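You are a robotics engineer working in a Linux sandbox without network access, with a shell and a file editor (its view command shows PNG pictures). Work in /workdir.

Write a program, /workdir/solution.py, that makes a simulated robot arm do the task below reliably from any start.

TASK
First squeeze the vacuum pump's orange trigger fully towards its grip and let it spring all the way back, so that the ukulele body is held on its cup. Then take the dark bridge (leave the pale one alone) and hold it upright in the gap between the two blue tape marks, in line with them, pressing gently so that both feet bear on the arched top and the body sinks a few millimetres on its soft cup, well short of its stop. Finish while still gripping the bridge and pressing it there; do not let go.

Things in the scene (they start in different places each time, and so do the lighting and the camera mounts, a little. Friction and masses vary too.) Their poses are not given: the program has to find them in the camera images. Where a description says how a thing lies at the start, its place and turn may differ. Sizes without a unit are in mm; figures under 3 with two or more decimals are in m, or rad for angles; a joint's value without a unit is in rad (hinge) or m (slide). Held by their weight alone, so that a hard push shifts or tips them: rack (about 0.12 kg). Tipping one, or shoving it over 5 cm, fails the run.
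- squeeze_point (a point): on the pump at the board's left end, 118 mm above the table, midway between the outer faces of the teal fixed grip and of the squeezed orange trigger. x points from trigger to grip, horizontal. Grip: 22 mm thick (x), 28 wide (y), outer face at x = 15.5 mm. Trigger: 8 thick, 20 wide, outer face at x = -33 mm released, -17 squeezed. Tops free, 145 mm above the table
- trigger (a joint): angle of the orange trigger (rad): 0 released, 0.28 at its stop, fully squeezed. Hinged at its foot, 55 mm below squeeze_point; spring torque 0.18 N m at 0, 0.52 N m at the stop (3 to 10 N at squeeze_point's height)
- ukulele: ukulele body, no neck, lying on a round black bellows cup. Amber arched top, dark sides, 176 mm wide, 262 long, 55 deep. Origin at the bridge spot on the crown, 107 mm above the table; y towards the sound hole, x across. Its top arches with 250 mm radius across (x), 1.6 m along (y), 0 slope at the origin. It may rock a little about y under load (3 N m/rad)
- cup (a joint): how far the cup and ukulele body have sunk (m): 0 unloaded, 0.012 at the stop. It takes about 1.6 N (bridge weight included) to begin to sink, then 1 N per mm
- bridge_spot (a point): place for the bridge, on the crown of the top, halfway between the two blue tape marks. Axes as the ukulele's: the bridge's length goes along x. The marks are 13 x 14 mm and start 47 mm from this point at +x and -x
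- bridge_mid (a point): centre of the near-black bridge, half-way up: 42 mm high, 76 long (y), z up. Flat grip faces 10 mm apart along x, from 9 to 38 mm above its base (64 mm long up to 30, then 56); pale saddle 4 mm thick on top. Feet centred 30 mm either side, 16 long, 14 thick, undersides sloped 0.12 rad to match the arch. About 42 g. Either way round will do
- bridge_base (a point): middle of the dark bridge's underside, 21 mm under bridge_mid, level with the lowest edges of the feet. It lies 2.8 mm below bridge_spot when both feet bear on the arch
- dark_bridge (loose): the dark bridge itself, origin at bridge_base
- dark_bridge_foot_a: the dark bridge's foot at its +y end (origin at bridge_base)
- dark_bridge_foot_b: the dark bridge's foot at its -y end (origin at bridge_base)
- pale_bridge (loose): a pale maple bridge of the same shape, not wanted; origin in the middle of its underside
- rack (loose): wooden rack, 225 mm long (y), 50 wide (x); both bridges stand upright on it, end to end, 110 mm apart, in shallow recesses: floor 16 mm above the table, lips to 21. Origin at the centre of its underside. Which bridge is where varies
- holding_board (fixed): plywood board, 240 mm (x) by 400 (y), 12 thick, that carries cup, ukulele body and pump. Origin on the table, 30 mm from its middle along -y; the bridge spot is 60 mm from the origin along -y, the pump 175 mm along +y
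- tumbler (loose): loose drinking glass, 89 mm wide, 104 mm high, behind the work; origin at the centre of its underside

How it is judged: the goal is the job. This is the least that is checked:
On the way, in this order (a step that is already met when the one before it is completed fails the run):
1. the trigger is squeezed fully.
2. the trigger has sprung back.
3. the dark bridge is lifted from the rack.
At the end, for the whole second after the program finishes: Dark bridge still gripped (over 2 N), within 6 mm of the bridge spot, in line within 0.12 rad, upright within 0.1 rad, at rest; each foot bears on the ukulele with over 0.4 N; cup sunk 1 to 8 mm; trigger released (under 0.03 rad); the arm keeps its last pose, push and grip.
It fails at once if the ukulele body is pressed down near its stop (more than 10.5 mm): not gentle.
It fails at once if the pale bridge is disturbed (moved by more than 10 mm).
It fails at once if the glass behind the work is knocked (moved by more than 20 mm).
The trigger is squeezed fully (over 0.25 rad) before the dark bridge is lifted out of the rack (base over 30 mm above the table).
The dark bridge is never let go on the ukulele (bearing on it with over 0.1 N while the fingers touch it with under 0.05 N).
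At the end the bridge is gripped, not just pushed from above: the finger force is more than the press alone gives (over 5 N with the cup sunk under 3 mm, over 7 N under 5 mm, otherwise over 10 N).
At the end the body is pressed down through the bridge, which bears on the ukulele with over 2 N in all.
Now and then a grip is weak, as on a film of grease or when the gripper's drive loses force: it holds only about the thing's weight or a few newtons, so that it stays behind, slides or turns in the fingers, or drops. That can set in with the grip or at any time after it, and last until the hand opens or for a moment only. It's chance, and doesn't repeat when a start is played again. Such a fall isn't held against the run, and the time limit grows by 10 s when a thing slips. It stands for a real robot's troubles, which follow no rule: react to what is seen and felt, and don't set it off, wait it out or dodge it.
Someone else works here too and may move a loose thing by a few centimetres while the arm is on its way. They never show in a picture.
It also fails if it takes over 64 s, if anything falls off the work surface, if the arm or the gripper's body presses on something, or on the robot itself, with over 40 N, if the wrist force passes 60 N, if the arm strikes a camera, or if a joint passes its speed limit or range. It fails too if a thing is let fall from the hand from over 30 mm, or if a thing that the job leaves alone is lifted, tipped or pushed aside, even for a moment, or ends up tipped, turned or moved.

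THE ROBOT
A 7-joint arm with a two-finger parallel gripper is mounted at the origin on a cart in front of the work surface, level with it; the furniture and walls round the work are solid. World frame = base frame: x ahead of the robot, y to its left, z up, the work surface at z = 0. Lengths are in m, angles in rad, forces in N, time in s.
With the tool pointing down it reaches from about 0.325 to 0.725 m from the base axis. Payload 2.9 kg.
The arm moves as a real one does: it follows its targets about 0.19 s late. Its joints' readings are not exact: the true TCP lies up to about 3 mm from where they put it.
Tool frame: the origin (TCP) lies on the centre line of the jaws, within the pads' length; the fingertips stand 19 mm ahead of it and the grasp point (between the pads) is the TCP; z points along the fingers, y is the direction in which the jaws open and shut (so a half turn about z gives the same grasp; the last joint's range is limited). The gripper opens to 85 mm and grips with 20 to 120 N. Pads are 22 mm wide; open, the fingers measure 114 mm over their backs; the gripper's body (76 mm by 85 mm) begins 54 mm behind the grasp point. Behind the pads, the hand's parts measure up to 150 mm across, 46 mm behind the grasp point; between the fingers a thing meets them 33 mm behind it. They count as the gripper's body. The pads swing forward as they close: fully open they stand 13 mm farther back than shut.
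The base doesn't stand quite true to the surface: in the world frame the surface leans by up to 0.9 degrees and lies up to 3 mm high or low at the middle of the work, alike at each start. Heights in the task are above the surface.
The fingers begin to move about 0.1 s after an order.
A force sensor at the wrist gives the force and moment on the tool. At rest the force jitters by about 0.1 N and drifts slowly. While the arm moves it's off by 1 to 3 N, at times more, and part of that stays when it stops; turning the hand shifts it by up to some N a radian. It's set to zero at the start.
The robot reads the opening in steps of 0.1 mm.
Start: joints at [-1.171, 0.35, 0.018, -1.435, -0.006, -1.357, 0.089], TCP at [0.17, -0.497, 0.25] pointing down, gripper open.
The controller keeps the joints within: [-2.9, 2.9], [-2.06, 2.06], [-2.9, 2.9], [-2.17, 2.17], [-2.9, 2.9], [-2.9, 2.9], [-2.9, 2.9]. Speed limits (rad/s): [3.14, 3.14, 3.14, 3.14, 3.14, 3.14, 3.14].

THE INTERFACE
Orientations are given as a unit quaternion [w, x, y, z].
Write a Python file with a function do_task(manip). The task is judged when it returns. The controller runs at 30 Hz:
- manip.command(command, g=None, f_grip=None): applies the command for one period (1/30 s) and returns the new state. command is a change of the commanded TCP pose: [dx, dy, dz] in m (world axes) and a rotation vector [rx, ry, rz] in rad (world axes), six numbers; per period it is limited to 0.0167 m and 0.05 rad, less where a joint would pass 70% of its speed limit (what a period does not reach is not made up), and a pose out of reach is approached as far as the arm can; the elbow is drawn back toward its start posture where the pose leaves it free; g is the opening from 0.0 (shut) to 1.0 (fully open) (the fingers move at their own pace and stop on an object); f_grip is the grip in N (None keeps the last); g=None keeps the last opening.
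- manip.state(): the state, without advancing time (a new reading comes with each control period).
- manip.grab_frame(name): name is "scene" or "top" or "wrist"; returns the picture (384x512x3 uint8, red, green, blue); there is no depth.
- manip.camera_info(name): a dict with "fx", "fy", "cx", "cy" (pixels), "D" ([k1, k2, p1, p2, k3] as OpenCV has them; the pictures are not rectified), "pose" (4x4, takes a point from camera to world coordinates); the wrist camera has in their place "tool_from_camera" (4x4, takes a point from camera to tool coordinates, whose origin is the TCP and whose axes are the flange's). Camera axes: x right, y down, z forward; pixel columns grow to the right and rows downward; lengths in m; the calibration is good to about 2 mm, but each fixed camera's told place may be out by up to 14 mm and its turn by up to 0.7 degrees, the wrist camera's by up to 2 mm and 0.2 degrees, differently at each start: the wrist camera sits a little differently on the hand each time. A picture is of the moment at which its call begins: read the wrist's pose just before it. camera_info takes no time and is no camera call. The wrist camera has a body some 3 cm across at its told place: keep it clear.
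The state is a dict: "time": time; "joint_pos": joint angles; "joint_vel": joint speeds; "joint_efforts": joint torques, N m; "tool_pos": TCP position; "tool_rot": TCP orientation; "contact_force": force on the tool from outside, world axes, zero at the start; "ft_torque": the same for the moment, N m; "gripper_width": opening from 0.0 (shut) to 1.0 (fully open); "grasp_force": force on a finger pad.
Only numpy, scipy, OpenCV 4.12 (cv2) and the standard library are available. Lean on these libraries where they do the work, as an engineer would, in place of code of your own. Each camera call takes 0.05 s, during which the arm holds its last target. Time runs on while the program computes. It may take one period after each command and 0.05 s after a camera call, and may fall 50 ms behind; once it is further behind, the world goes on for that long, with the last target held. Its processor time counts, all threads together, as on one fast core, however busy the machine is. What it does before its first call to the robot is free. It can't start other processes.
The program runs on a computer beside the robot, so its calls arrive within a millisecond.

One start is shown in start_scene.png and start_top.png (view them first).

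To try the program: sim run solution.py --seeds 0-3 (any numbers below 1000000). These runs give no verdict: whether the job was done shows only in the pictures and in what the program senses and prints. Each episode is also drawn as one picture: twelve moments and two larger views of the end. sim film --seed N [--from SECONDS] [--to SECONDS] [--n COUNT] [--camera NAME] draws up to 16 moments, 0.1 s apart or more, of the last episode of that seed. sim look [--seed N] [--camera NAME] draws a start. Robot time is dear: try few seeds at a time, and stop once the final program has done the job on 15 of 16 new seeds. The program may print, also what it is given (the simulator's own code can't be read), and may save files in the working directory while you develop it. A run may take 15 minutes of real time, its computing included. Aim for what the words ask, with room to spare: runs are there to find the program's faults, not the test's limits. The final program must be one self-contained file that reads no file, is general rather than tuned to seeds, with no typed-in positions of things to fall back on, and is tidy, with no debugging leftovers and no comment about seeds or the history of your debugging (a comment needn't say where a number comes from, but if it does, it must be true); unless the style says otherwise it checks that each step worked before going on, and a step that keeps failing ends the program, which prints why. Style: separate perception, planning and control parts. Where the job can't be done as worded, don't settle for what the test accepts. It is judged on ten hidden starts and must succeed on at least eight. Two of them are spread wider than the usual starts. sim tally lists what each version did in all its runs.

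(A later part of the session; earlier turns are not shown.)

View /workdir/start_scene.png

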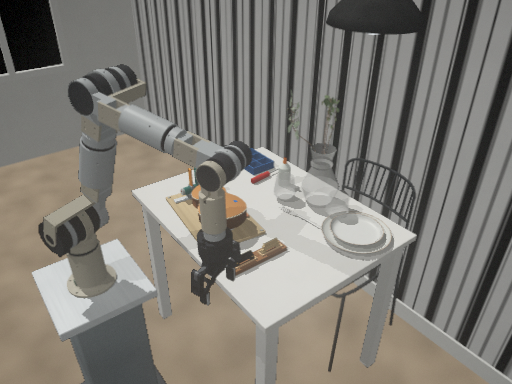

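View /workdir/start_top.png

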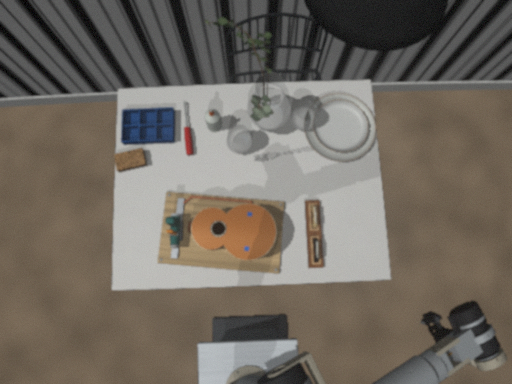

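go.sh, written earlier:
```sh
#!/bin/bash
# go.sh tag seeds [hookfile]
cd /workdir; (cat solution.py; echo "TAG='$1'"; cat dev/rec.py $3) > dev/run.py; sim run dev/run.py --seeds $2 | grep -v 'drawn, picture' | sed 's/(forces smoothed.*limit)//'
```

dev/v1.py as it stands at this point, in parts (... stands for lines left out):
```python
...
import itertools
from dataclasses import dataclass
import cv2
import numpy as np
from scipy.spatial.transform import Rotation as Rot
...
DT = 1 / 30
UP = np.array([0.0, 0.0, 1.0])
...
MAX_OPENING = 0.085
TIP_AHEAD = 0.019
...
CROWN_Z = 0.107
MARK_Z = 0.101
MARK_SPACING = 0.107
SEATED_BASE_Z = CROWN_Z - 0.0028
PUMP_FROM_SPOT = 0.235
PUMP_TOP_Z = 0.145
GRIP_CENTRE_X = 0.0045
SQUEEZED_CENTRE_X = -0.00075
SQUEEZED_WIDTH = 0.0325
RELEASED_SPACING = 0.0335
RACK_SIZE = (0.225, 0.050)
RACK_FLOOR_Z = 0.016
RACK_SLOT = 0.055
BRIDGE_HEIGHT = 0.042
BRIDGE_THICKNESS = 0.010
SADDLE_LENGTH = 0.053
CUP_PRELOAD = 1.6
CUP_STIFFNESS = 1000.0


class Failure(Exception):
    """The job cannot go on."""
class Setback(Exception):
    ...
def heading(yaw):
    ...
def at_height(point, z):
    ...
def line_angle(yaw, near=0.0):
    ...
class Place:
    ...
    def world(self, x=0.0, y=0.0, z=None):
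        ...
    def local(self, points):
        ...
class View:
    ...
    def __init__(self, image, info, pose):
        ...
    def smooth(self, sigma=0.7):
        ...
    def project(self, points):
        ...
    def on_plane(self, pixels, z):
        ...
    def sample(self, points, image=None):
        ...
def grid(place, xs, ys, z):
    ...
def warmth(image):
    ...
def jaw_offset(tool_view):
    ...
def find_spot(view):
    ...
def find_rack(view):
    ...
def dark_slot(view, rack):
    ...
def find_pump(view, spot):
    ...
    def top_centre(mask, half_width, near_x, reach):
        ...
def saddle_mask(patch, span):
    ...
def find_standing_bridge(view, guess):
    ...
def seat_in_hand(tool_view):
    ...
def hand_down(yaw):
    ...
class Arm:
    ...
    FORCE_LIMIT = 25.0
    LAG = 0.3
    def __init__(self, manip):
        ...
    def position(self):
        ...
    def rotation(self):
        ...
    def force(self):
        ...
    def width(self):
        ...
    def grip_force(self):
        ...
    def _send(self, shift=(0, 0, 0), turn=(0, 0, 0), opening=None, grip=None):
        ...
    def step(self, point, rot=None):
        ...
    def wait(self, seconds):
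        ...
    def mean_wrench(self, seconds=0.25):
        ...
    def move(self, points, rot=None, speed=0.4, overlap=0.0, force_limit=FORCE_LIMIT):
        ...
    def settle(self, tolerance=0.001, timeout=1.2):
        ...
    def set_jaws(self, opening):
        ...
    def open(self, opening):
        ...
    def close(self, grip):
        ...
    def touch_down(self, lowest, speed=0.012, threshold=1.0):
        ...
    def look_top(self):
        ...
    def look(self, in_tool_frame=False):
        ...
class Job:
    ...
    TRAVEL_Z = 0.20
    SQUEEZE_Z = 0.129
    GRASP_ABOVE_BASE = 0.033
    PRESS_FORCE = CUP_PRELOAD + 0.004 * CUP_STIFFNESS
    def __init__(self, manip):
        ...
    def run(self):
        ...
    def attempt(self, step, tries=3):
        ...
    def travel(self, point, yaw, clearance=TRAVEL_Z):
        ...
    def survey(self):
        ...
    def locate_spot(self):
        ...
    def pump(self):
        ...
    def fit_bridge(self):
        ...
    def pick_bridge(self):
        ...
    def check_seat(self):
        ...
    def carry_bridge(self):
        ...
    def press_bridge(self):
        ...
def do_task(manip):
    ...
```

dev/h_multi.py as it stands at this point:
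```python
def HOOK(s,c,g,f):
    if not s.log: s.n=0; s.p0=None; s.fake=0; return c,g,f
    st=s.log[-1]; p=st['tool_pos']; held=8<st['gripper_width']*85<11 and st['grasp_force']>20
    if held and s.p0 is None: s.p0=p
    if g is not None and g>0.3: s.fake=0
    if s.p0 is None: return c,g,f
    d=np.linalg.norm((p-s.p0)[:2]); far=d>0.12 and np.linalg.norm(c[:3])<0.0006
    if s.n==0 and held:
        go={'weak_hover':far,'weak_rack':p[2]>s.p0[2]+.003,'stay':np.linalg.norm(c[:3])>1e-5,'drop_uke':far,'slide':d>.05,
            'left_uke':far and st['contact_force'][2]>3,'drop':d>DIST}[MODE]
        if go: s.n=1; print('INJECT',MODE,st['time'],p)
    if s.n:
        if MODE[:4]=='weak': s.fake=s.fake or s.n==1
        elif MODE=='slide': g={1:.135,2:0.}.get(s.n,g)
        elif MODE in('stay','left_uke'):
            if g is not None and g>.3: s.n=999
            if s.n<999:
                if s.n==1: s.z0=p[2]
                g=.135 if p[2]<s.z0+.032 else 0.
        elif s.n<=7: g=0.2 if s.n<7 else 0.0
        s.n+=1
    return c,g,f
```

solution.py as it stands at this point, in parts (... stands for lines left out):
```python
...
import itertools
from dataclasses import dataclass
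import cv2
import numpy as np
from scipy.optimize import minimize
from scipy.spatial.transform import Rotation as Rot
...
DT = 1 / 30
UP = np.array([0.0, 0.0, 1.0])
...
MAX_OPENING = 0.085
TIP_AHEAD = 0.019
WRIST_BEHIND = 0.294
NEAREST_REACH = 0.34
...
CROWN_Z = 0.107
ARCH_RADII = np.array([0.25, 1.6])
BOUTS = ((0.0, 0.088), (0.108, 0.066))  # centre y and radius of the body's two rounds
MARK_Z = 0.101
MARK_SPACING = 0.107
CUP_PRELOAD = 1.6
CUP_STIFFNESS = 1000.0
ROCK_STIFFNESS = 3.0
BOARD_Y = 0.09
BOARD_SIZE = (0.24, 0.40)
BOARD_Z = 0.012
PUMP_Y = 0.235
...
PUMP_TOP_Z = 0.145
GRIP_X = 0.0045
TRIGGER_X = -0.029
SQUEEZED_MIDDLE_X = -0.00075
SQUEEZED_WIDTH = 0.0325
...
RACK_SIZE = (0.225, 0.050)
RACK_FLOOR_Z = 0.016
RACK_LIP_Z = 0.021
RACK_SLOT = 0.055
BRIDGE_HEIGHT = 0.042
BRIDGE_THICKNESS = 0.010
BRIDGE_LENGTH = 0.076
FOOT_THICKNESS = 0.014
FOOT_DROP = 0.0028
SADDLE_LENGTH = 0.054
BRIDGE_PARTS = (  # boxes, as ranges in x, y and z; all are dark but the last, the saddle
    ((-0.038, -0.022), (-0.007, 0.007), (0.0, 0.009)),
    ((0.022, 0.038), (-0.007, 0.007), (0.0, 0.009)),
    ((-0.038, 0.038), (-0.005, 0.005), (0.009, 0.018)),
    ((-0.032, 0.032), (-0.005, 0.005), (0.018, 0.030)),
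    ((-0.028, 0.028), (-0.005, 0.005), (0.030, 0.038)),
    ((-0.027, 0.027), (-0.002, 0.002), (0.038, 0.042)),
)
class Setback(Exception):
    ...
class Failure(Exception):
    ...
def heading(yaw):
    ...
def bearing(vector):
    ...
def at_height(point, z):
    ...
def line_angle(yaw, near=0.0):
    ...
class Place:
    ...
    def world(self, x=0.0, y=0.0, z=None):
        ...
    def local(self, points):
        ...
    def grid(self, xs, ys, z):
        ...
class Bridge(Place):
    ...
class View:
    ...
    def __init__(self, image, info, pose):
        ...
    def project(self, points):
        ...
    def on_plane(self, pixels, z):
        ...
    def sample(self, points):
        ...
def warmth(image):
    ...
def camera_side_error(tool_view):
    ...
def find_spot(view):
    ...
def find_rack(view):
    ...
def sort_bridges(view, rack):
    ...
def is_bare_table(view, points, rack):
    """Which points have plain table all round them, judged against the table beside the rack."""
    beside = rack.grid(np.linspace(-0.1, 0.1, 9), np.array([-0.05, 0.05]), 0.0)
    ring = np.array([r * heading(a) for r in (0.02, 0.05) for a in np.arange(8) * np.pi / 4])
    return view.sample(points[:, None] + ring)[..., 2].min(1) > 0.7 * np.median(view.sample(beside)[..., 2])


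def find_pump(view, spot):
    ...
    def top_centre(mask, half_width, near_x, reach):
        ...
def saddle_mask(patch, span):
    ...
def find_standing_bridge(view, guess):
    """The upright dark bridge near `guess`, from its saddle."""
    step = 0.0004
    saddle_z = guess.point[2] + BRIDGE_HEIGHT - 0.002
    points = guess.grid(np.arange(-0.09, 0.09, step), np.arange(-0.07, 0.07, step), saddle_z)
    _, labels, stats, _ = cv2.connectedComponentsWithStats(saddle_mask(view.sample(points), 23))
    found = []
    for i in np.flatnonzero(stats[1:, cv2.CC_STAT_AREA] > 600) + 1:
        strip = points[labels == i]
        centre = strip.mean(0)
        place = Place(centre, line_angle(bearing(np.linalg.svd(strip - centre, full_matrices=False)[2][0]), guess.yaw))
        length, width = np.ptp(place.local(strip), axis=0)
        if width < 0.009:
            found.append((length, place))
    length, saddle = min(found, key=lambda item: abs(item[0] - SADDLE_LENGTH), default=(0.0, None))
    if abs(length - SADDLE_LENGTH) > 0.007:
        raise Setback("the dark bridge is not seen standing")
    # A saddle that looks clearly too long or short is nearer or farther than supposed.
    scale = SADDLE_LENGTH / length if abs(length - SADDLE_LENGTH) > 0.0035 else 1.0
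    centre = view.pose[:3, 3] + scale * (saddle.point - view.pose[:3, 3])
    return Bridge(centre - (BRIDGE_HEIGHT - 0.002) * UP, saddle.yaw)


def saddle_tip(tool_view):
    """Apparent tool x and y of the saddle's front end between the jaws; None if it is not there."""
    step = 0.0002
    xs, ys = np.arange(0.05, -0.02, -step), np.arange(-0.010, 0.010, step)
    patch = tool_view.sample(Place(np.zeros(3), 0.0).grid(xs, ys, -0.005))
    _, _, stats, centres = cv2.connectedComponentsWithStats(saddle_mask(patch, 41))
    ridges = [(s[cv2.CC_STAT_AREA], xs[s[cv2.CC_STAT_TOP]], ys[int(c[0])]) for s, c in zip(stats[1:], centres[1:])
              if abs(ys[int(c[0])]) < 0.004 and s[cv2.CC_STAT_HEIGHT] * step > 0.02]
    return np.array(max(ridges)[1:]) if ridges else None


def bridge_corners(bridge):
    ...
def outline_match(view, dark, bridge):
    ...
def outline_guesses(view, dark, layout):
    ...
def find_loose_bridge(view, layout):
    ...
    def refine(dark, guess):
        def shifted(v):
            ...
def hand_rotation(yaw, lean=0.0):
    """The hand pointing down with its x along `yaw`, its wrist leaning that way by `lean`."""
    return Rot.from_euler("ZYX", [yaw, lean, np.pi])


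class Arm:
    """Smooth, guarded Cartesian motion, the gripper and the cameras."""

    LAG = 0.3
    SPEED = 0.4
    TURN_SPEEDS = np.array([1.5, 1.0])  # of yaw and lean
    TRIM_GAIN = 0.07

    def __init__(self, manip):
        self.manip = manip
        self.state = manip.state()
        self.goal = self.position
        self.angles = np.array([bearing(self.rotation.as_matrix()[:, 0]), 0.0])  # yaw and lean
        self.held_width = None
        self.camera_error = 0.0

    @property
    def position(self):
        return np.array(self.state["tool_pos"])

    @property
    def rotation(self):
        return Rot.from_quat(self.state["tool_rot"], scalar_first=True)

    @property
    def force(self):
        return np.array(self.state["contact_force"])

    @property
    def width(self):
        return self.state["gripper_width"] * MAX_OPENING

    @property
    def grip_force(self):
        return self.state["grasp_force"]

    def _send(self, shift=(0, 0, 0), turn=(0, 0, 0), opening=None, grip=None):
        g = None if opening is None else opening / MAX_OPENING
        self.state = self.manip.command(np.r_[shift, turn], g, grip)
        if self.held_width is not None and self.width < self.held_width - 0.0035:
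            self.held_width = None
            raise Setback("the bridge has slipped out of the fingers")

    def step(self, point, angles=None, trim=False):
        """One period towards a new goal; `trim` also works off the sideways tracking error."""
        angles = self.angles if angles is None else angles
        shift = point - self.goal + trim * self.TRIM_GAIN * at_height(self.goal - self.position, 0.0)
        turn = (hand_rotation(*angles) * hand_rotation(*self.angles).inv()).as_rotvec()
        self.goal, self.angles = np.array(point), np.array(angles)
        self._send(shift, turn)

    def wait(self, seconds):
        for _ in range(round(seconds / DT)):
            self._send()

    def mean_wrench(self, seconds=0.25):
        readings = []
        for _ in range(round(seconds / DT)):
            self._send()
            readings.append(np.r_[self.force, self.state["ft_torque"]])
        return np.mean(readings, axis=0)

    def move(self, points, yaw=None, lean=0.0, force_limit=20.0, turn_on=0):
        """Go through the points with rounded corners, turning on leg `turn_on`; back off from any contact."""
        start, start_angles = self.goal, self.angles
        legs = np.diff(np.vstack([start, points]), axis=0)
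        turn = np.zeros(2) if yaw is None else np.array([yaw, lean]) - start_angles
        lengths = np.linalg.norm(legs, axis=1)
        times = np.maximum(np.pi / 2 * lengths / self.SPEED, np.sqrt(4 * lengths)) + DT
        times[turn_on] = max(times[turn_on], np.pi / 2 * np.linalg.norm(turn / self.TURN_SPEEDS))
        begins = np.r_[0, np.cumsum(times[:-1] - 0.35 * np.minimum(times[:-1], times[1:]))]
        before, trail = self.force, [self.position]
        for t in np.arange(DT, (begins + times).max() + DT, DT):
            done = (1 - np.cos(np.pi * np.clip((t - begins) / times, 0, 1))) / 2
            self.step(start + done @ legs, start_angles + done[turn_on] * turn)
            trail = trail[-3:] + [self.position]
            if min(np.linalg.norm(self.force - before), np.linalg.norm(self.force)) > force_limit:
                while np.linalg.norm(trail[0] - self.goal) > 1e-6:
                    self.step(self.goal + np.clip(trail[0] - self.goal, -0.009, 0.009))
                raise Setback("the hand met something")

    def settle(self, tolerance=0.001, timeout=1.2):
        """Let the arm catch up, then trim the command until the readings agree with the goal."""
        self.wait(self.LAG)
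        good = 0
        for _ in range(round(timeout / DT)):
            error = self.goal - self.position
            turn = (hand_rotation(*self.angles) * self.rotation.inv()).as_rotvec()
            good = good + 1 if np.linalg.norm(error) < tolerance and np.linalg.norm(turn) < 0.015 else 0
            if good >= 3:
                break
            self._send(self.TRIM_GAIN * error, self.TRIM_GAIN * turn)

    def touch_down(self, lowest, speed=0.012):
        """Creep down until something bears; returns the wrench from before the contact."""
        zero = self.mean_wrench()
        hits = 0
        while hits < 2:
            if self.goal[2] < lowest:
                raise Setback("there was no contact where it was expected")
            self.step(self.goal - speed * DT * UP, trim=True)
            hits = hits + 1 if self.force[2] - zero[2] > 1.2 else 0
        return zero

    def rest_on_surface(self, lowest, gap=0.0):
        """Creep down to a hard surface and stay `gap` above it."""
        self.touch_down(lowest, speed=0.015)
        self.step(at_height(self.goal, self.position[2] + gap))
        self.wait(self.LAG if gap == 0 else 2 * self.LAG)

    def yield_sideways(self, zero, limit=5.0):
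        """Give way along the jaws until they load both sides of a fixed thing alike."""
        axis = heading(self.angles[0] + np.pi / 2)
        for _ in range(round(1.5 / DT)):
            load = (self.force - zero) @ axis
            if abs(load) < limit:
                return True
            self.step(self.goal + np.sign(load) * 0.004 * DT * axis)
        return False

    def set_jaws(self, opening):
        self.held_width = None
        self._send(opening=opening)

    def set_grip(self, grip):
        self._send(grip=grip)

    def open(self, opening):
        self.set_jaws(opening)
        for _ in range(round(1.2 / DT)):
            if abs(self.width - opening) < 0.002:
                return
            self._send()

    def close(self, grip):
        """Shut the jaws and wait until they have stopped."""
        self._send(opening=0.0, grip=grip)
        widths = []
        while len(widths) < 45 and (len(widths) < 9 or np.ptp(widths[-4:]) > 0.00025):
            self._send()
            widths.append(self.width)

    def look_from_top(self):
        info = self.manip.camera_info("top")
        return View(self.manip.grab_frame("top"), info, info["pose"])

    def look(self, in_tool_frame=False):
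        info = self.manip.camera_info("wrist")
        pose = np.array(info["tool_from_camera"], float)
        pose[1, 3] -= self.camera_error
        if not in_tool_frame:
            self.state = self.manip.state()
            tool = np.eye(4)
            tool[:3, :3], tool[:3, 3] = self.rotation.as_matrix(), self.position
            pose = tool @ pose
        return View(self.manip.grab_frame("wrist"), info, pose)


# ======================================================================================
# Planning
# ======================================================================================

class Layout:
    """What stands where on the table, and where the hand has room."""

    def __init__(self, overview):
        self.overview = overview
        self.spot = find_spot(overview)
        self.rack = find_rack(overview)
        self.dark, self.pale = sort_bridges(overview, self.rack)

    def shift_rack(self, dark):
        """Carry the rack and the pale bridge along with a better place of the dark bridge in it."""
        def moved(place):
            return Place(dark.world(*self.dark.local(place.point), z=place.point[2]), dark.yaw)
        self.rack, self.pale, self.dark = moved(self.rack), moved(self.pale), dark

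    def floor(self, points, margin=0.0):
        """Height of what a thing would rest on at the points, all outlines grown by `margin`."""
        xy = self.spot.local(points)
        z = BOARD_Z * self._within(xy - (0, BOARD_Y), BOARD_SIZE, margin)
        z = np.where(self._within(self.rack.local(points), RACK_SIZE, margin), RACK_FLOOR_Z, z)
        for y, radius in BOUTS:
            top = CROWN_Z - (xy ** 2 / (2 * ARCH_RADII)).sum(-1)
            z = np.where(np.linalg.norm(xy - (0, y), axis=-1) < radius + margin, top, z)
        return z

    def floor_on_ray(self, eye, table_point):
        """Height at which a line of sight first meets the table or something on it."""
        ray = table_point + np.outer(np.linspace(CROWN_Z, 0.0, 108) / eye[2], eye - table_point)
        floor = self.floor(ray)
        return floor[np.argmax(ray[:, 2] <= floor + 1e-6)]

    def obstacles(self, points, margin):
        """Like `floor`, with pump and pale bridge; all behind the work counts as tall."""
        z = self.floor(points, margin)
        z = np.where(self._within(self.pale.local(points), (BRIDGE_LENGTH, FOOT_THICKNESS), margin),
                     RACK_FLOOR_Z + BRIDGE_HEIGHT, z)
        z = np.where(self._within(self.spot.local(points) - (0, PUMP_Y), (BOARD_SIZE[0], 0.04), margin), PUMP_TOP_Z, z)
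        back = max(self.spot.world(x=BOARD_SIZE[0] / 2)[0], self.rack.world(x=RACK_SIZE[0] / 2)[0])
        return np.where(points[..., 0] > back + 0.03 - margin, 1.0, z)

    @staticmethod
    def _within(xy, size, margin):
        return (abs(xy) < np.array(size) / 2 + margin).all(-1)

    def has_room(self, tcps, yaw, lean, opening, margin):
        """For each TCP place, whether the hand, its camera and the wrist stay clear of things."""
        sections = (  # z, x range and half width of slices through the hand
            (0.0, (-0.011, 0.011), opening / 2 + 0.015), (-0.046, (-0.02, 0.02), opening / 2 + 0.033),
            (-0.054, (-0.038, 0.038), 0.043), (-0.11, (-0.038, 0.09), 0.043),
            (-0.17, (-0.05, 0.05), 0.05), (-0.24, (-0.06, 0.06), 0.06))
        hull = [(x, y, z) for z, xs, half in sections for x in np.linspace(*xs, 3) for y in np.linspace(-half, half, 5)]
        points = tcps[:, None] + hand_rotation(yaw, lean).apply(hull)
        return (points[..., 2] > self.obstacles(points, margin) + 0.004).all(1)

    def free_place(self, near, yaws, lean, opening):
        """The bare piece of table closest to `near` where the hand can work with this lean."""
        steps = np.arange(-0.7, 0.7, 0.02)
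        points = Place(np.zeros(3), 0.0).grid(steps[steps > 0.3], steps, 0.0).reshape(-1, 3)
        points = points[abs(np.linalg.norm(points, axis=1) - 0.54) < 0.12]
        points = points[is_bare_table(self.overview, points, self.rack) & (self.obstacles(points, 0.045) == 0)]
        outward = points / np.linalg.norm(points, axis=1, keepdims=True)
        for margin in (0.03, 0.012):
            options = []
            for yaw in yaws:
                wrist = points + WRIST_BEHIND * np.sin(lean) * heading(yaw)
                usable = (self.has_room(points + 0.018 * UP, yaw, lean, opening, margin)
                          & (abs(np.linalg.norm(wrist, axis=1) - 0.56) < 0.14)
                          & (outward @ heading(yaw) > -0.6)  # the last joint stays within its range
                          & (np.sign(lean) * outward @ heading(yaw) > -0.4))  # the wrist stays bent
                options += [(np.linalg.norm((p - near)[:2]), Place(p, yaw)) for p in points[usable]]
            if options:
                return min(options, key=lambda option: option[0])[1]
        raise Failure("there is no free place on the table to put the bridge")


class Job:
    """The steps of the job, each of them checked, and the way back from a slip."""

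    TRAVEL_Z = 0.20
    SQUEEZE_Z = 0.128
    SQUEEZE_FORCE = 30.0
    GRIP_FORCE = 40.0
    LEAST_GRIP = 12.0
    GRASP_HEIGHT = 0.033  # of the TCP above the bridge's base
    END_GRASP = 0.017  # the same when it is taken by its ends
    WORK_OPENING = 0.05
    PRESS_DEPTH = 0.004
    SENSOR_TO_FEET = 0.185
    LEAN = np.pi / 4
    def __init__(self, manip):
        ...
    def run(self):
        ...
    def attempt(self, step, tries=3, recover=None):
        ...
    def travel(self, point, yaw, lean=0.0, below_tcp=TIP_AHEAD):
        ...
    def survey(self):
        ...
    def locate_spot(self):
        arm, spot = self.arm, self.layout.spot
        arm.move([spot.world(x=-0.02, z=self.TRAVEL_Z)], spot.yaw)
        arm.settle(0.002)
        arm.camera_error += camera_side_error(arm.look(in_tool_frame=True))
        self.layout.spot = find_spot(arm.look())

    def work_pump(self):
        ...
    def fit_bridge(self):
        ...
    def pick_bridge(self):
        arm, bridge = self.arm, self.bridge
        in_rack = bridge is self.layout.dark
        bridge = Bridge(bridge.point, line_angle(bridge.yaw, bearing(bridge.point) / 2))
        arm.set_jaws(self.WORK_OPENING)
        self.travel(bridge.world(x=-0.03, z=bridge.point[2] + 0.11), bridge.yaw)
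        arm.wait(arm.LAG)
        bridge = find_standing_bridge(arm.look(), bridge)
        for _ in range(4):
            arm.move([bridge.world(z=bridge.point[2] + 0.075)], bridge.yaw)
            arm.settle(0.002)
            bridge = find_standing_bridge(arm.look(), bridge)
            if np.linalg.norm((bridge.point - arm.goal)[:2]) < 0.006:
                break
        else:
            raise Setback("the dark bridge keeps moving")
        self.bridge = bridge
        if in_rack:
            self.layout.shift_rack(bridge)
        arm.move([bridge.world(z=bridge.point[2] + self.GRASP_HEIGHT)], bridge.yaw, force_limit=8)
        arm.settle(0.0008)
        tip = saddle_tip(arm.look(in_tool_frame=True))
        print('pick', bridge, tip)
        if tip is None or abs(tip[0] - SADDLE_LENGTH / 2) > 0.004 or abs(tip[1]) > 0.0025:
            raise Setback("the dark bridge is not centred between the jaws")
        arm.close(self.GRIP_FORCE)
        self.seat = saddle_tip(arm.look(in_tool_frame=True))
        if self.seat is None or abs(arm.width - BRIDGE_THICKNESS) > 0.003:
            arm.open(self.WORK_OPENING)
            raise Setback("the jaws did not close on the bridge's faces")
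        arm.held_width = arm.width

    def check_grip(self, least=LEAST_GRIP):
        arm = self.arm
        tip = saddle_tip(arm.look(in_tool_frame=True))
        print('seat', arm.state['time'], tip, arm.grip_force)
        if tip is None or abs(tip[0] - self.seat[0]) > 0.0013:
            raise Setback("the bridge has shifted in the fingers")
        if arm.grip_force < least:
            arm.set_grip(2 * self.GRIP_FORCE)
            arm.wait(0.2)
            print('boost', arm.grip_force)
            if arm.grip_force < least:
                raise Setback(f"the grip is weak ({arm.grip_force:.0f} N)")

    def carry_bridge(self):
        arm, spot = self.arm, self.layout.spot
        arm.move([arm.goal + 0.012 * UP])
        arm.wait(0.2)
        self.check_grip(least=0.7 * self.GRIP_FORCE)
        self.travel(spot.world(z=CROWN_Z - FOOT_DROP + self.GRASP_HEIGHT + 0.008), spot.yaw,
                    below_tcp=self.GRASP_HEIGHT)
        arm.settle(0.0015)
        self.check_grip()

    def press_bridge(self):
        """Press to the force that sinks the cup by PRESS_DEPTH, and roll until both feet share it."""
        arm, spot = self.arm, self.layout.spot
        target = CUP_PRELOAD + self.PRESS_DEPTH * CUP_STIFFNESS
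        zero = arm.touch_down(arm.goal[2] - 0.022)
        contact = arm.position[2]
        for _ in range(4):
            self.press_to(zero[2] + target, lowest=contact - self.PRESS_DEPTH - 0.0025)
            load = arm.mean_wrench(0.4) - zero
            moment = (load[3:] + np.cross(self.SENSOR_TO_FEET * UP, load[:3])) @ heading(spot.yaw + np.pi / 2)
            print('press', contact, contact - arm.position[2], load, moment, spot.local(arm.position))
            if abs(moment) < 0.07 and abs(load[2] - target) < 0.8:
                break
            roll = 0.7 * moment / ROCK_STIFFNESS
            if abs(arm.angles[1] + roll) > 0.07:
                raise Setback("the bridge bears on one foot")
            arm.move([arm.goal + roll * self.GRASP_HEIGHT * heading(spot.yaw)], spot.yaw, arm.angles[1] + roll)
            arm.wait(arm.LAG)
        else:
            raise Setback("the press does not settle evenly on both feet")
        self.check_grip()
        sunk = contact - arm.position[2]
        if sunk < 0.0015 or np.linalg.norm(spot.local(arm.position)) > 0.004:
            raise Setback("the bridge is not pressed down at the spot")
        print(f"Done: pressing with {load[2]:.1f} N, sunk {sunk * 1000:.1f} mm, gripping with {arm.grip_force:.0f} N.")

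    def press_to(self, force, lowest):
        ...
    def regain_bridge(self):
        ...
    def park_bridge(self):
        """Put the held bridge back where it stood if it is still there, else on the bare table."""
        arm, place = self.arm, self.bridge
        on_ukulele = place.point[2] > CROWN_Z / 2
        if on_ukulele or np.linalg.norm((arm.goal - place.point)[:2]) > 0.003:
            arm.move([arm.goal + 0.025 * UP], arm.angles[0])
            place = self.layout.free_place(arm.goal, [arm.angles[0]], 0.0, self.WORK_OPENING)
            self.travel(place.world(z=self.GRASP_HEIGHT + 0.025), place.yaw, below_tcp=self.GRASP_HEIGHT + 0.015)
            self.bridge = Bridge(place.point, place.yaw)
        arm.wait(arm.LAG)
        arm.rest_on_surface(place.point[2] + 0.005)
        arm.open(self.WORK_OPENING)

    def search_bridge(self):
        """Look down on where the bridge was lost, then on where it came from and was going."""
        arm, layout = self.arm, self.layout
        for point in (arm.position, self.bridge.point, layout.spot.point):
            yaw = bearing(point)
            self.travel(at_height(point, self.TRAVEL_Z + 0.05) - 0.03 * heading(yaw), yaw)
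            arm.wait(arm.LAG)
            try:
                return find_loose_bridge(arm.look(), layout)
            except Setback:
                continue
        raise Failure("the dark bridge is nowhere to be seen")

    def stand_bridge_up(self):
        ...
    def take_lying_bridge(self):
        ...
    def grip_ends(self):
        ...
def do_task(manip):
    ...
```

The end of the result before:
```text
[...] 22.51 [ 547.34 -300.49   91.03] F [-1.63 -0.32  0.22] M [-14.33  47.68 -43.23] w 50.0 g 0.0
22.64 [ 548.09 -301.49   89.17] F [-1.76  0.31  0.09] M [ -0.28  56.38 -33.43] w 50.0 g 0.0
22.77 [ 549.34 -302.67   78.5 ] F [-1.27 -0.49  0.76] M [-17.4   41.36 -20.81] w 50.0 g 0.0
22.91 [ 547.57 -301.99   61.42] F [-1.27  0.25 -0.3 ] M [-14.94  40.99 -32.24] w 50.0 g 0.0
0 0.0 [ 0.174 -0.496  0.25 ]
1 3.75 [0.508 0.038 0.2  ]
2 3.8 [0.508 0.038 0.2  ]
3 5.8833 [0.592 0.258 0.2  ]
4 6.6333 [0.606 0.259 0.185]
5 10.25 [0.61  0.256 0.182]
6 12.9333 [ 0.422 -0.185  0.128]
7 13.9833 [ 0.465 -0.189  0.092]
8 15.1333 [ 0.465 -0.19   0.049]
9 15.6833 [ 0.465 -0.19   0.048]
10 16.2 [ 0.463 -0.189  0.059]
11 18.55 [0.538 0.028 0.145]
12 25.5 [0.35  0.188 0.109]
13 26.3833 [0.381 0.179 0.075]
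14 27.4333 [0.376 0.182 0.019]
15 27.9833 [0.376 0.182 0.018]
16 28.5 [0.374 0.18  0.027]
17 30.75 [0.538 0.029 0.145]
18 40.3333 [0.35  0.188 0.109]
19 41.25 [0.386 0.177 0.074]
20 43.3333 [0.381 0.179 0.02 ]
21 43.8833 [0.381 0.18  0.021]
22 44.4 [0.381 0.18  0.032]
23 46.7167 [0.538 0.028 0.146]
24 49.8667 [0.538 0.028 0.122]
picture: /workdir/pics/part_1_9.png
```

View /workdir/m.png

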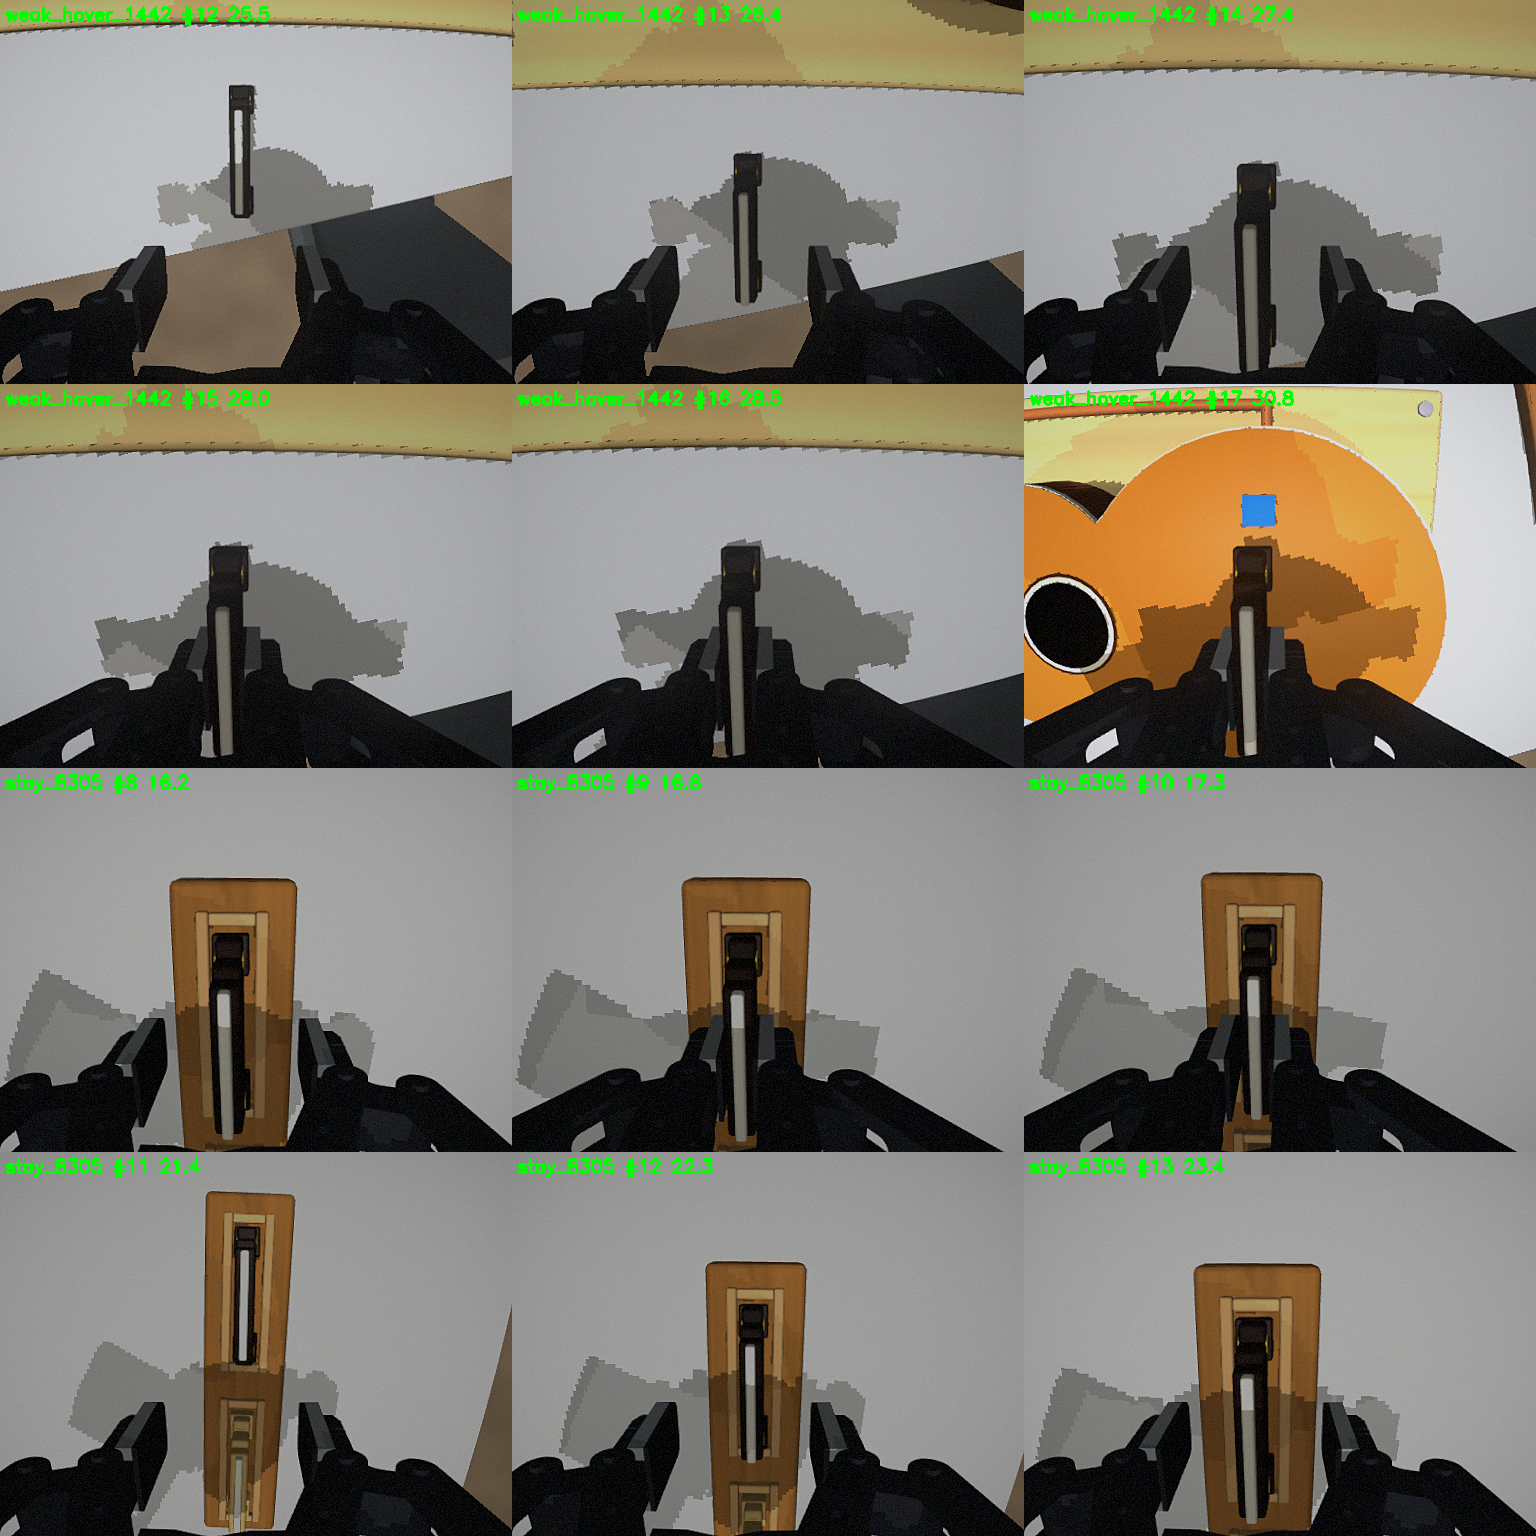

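```bash
cd /workdir; python3 - <<'E'
s=open('solution.py').read()
def rep(a,b):
    global s
    assert s.count(a)==1,(s.count(a),a); s=s.replace(a,b)
def between(a,b,new):
    global s
    i=s.index(a); j=s.index(b,i); s=s[:i]+new+s[j:]
rep("SADDLE_LENGTH = 0.054","SADDLE_LENGTH = 0.053")
between("    if abs(length - SADDLE_LENGTH) > 0.007:","def saddle_tip",'''    if abs(length - SADDLE_LENGTH) > 0.008:
        raise Setback("the dark bridge is not seen standing")
    floor = guess.point[2]
    if floor < RACK_LIP_Z:  # wood on both sides tells the rack from the bare table
        beside = view.sample(saddle.grid(np.linspace(-0.02, 0.02, 9), np.array([-0.016, 0.016]), floor))
        floor = RACK_FLOOR_Z * (np.median(warmth(beside), axis=0).min() > 0.15)
    centre = view.on_plane(view.project(saddle.point), saddle_z + floor - guess.point[2])[0]
    return Bridge(at_height(centre, floor), saddle.yaw)


''')
between("    def touch_down","    def yield_sideways",'''    def touch_down(self, zero, lowest, speed=0.012):
        """Creep down until the force rises above the wrench `zero`; False if `lowest` comes first."""
        hits = 0
        while hits < 2 and self.goal[2] > lowest:
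            self.step(self.goal - speed * DT * UP, trim=True)
            hits = hits + 1 if self.force[2] - zero[2] > 1.2 else 0
        return hits == 2

    def rest_on_surface(self, lowest, gap=0.0):
        """Creep down to a hard surface, or to `lowest`, and stay just clear of it."""
        zero = self.mean_wrench()
        if self.touch_down(zero, lowest, speed=0.015):
            self.step(at_height(self.goal, self.position[2] + gap + 0.0005))
        self.wait(self.LAG if gap == 0 else 2 * self.LAG)
        for _ in range(round(1 / DT)):
            if self.force[2] - zero[2] < 1.5:
                break
            self.step(self.goal + 0.004 * DT * UP)

''')
rep("""        self.dark, self.pale = sort_bridges(overview, self.rack)
""","""        self.dark, self.pale = sort_bridges(overview, self.rack)

    def correct(self, spot):
        \"\"\"Adopt a closer measurement of the spot; its error was the overview camera's, so all shifts alike.\"\"\"
        shift = spot.point - self.spot.point
        self.spot = spot
        self.overview.pose[:3, 3] += shift
        for place in (self.rack, self.dark, self.pale):
            place.point = place.point + shift
""")
rep("self.layout.spot = find_spot(arm.look())","self.layout.correct(find_spot(arm.look()))")
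rep("for r in (0.02, 0.05)","for r in (0.025, 0.055)")
rep("abs(tip[0] - SADDLE_LENGTH / 2) > 0.004","abs(tip[0] - SADDLE_LENGTH / 2) > 0.005")
rep("""        if tip is None or abs(tip[0] - self.seat[0]) > 0.0013:
""","""        # Shade alone can move the tip's image by 2 mm; a smaller slip is taken up by the press.
        if tip is None or abs(tip[0] - self.seat[0]) > 0.0026:
""")
rep("""        self.travel(spot.world(z=CROWN_Z - FOOT_DROP + self.GRASP_HEIGHT + 0.008), spot.yaw,
                    below_tcp=self.GRASP_HEIGHT)
        arm.settle(0.0015)
        self.check_grip()
""","""        self.travel(spot.world(z=self.SEATED_Z + 0.022), spot.yaw, below_tcp=self.GRASP_HEIGHT)
        arm.wait(arm.LAG)
        self.check_grip()
        arm.move([spot.world(z=self.SEATED_Z + 0.007)])
        arm.settle(0.0015)
""")
rep("    END_GRASP =","    SEATED_Z = CROWN_Z - FOOT_DROP + GRASP_HEIGHT\n    END_GRASP =")
rep("# the same when it is taken by its ends","# from the bridge's base to the TCP when it is taken by its ends")
rep("""        zero = arm.touch_down(arm.goal[2] - 0.022)
""","""        zero = arm.mean_wrench()
        if not arm.touch_down(zero, lowest=self.SEATED_Z - 0.016):
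            raise Setback("the bridge does not come to bear on the ukulele")
""")
between("        on_ukulele = place.point[2]","    def search_bridge",'''        lowest = place.point[2] + self.GRASP_HEIGHT
        if place.point[2] > CROWN_Z / 2 or np.linalg.norm((arm.goal - place.point)[:2]) > 0.003:
            arm.move([arm.goal + 0.025 * UP], arm.angles[0])
            place = self.layout.free_place(arm.goal, [arm.angles[0]], 0.0, self.WORK_OPENING)
            self.travel(place.world(z=self.GRASP_HEIGHT + 0.022), place.yaw, below_tcp=self.GRASP_HEIGHT + 0.015)
            self.bridge, lowest = Bridge(place.point, place.yaw), TIP_AHEAD - 0.003
        arm.wait(arm.LAG)
        arm.rest_on_surface(lowest)
        arm.open(self.WORK_OPENING)

''')
open('solution.py','w').write(s)
E
python3 - <<'E'
s=open('/workdir/dev/h_multi.py').read()
s=s.replace("'drop':d>DIST}","'drop':d>DIST,'tilt':far and p[2]<.1425}").replace("        elif s.n<=7: g","        elif MODE=='tilt':\n            if s.n<=5: c=np.array(c); c[4]+=DIST/5\n        elif s.n<=7: g")
open('/workdir/dev/h_multi.py','w').write(s)
E
t(){ (cat dev/h_multi.py; echo "MODE='$1'; DIST=${3:-0}") > dev/h.py; dev/go.sh $1 $2-$2 dev/h.py; }
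t weak_hover 4;  t stay 6; t slide 9; t tilt 10 0.05; t drop 11 0.3;
```

```text
seed 4: ran (34.25 s)
  peaks : {'wrist_N': 16.87, 'joint_speed': 0.4}
  printed:
    pump 0.030629247669624264 0.03147687353629977 30.094273150898516 True
    pick Bridge(point=array([ 0.4652, -0.1899,  0.016 ]), yaw=np.float64(0.046465104301991245), lying=False) [0.0258 0.    ]
    seat 16.0667 [ 0.0262 -0.0002] 44.7149322165933
    INJECT weak_hover 17.5167 [0.5308 0.0069 0.165 ]
    seat 17.9167 [ 0.0262 -0.0002] 6.0
    boost 6.0
    18.2 s, fit bridge: the grip is weak (6 N)
    pick Bridge(point=array([0.3996, 0.178 , 0.    ]), yaw=np.float64(-0.23026035889942054), lying=False) [0.0258 0.    ]
    seat 28.4 [0.0258 0.0002] 44.03462737798691
    seat 30.2167 [0.0264 0.0002] 43.95849958062172
    press 0.13753718718422622 0.004330529578427084 [-0.039   0.4918  6.0734  0.0733 -0.0104 -0.0026] -0.021249962914873997 [0.0004 0.0001]
    seat 32.9 [0.0264 0.0002] 44.712817668914795
    Done: pressing with 6.1 N, sunk 4.3 mm, gripping with 45 N.
    rec weak_hover_1442
1 run
seed 6: ran (31.72 s, 0.08 s of it while the program computed)
  peaks : {'wrist_N': 9.0, 'joint_speed': 0.41}
  printed:
    pump 0.03128713854489942 0.03147687353629977 30.786021826788783 True
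    pick Bridge(point=array([ 0.5423, -0.2954,  0.016 ]), yaw=np.float64(0.10674709592856502), lying=False) [ 0.0274 -0.0006]
    INJECT stay 16.4333 [ 0.542  -0.2954  0.0477]
    seat 16.95 [0.0322 0.0008] 0.0076918795821256936
    16.9 s, fit bridge: the bridge has shifted in the fingers
    pick Bridge(point=array([ 0.5425, -0.2953,  0.016 ]), yaw=np.float64(0.10586605207703204), lying=False) [ 0.0282 -0.0008]
    seat 24.4667 [ 0.0272 -0.0004] 44.965926439035684
    seat 26.95 [ 0.0272 -0.0004] 44.90813616070227
    press 0.13092095386754965 0.0038979609782977265 [ 0.0671  0.3485  5.7641  0.0354 -0.0002 -0.0046] 0.010418063668283408 [ 0.     -0.0001]
    seat 30.3667 [ 0.0272 -0.0004] 45.650357931735925
    Done: pressing with 5.8 N, sunk 3.9 mm, gripping with 46 N.
    rec stay_8305
1 run
seed 9: ran (23.58 s)
  peaks : {'wrist_N': 12.06, 'joint_speed': 0.37}
  printed:
    pump 0.03244427635977344 0.03185011709601873 31.203474118374288 True
    pick Bridge(point=array([ 0.5227, -0.341 ,  0.016 ]), yaw=np.float64(-0.3593008626206282), lying=False) [ 0.0272 -0.0006]
    seat 17.2333 [ 0.0274 -0.0002] 44.61098751111422
    INJECT slide 18.2167 [ 0.5326 -0.2892  0.1628]
    seat 19.3167 [0.0298 0.0002] 44.21890899538994
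    press 0.14200578347120568 0.0038912645903505516 [-1.2381 -0.0657  5.4229 -0.0838  0.287  -0.0044] 0.06997589658723956 [ 0.0009 -0.0003]
    seat 22.2333 [0.03   0.0002] 44.95074346661568
    Done: pressing with 5.4 N, sunk 3.9 mm, gripping with 45 N.
    rec slide_93087
1 run
seed 10: ran (40.9 s, 0.05 s of it while the program computed)
  peaks : {'wrist_N': 10.58, 'joint_speed': 0.35}
  printed:
    pump 0.03112001017462213 0.031725702576112416 30.800331830978394 True
    pick Bridge(point=array([ 0.474 , -0.3375,  0.016 ]), yaw=np.float64(-0.34886823217883567), lying=False) [ 0.027  -0.0004]
    seat 17.0333 [0.0272 0.    ] 44.58112350432202
    seat 19.35 [0.0272 0.    ] 44.57790016575018
    INJECT tilt 21.0 [0.5616 0.019  0.1424]
    press 0.13624949156763563 0.005043417944913364 [-0.1472 -0.2953  5.4829 -0.0985 -0.1208 -0.0014] -0.15376676853759105 [0.0014 0.0005]
    23.7 s, fit bridge: the bridge gives way in the fingers
    pick Bridge(point=array([ 0.5586, -0.1598,  0.    ]), yaw=np.float64(-0.19421660875569913), lying=False) [ 0.0272 -0.0008]
    seat 34.5333 [ 0.0268 -0.0002] 44.7207008850819
    seat 36.2833 [ 0.0268 -0.0002] 44.619208138174145
    press 0.1336261847522376 0.004169605586305858 [-0.2039  0.3899  5.5825  0.0546  0.0132 -0.0084] -0.027424648012933796 [ 0. -0.]
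    seat 39.5 [ 0.0268 -0.0002] 45.43963115662336
    Done: pressing with 5.6 N, sunk 4.2 mm, gripping with 45 N.
    rec tilt_98070
1 run
seed 11: ran (46.76 s, 0.31 s of it while the program computed)
  peaks : {'wrist_N': 12.86, 'joint_speed': 0.39}
  printed:
    pump 0.03054114956941815 0.03147687353629977 29.904857268556952 True
    pick Bridge(point=array([ 0.4417, -0.3858,  0.016 ]), yaw=np.float64(0.1925740372108078), lying=False) [ 0.0274 -0.0006]
    seat 18.1167 [ 0.0276 -0.0002] 44.573330946295755
    INJECT drop 19.8667 [ 0.4809 -0.081   0.1656]
    20.3 s, fit bridge: the bridge has slipped out of the fingers
    loose 0.7053532004356384 Bridge(point=array([ 0.4893, -0.023 ,  0.1063]), yaw=np.float64(2.897191698534055), lying=False)
    pick Bridge(point=array([ 0.492 , -0.0243,  0.1063]), yaw=np.float64(-0.24441169989730915), lying=False) [ 0.0266 -0.0002]
    seat 26.7167 [0.0266 0.0002] 43.99281486868858
    seat 27.7 [0.0266 0.0002] 43.999992460012436
    press 0.14043193386800357 0.0047652619952943676 [ 0.9032 -0.6915  5.4372 -0.1481 -0.3061 -0.0077] -0.13935599881230415 [0.0002 0.    ]
    30.9 s, fit bridge: the bridge gives way in the fingers
    pick Bridge(point=array([ 0.4768, -0.1795,  0.    ]), yaw=np.float64(-0.26415984978850293), lying=False) [ 0.026  -0.0008]
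    seat 40.4417 [ 0.0262 -0.0002] 44.62658733129501
    seat 42.225 [ 0.0262 -0.0002] 44.579220325977076
    press 0.13343038378093816 0.00400911565129855 [ 0.0391  0.1472  5.5148  0.0164 -0.0078  0.002 ] -0.003380697361232824 [-0.     -0.0001]
    seat 45.4083 [ 0.0262 -0.0002] 45.31162767321803
    Done: pressing with 5.5 N, sunk 4.0 mm, gripping with 45 N.
    rec drop_35321
1 run
```

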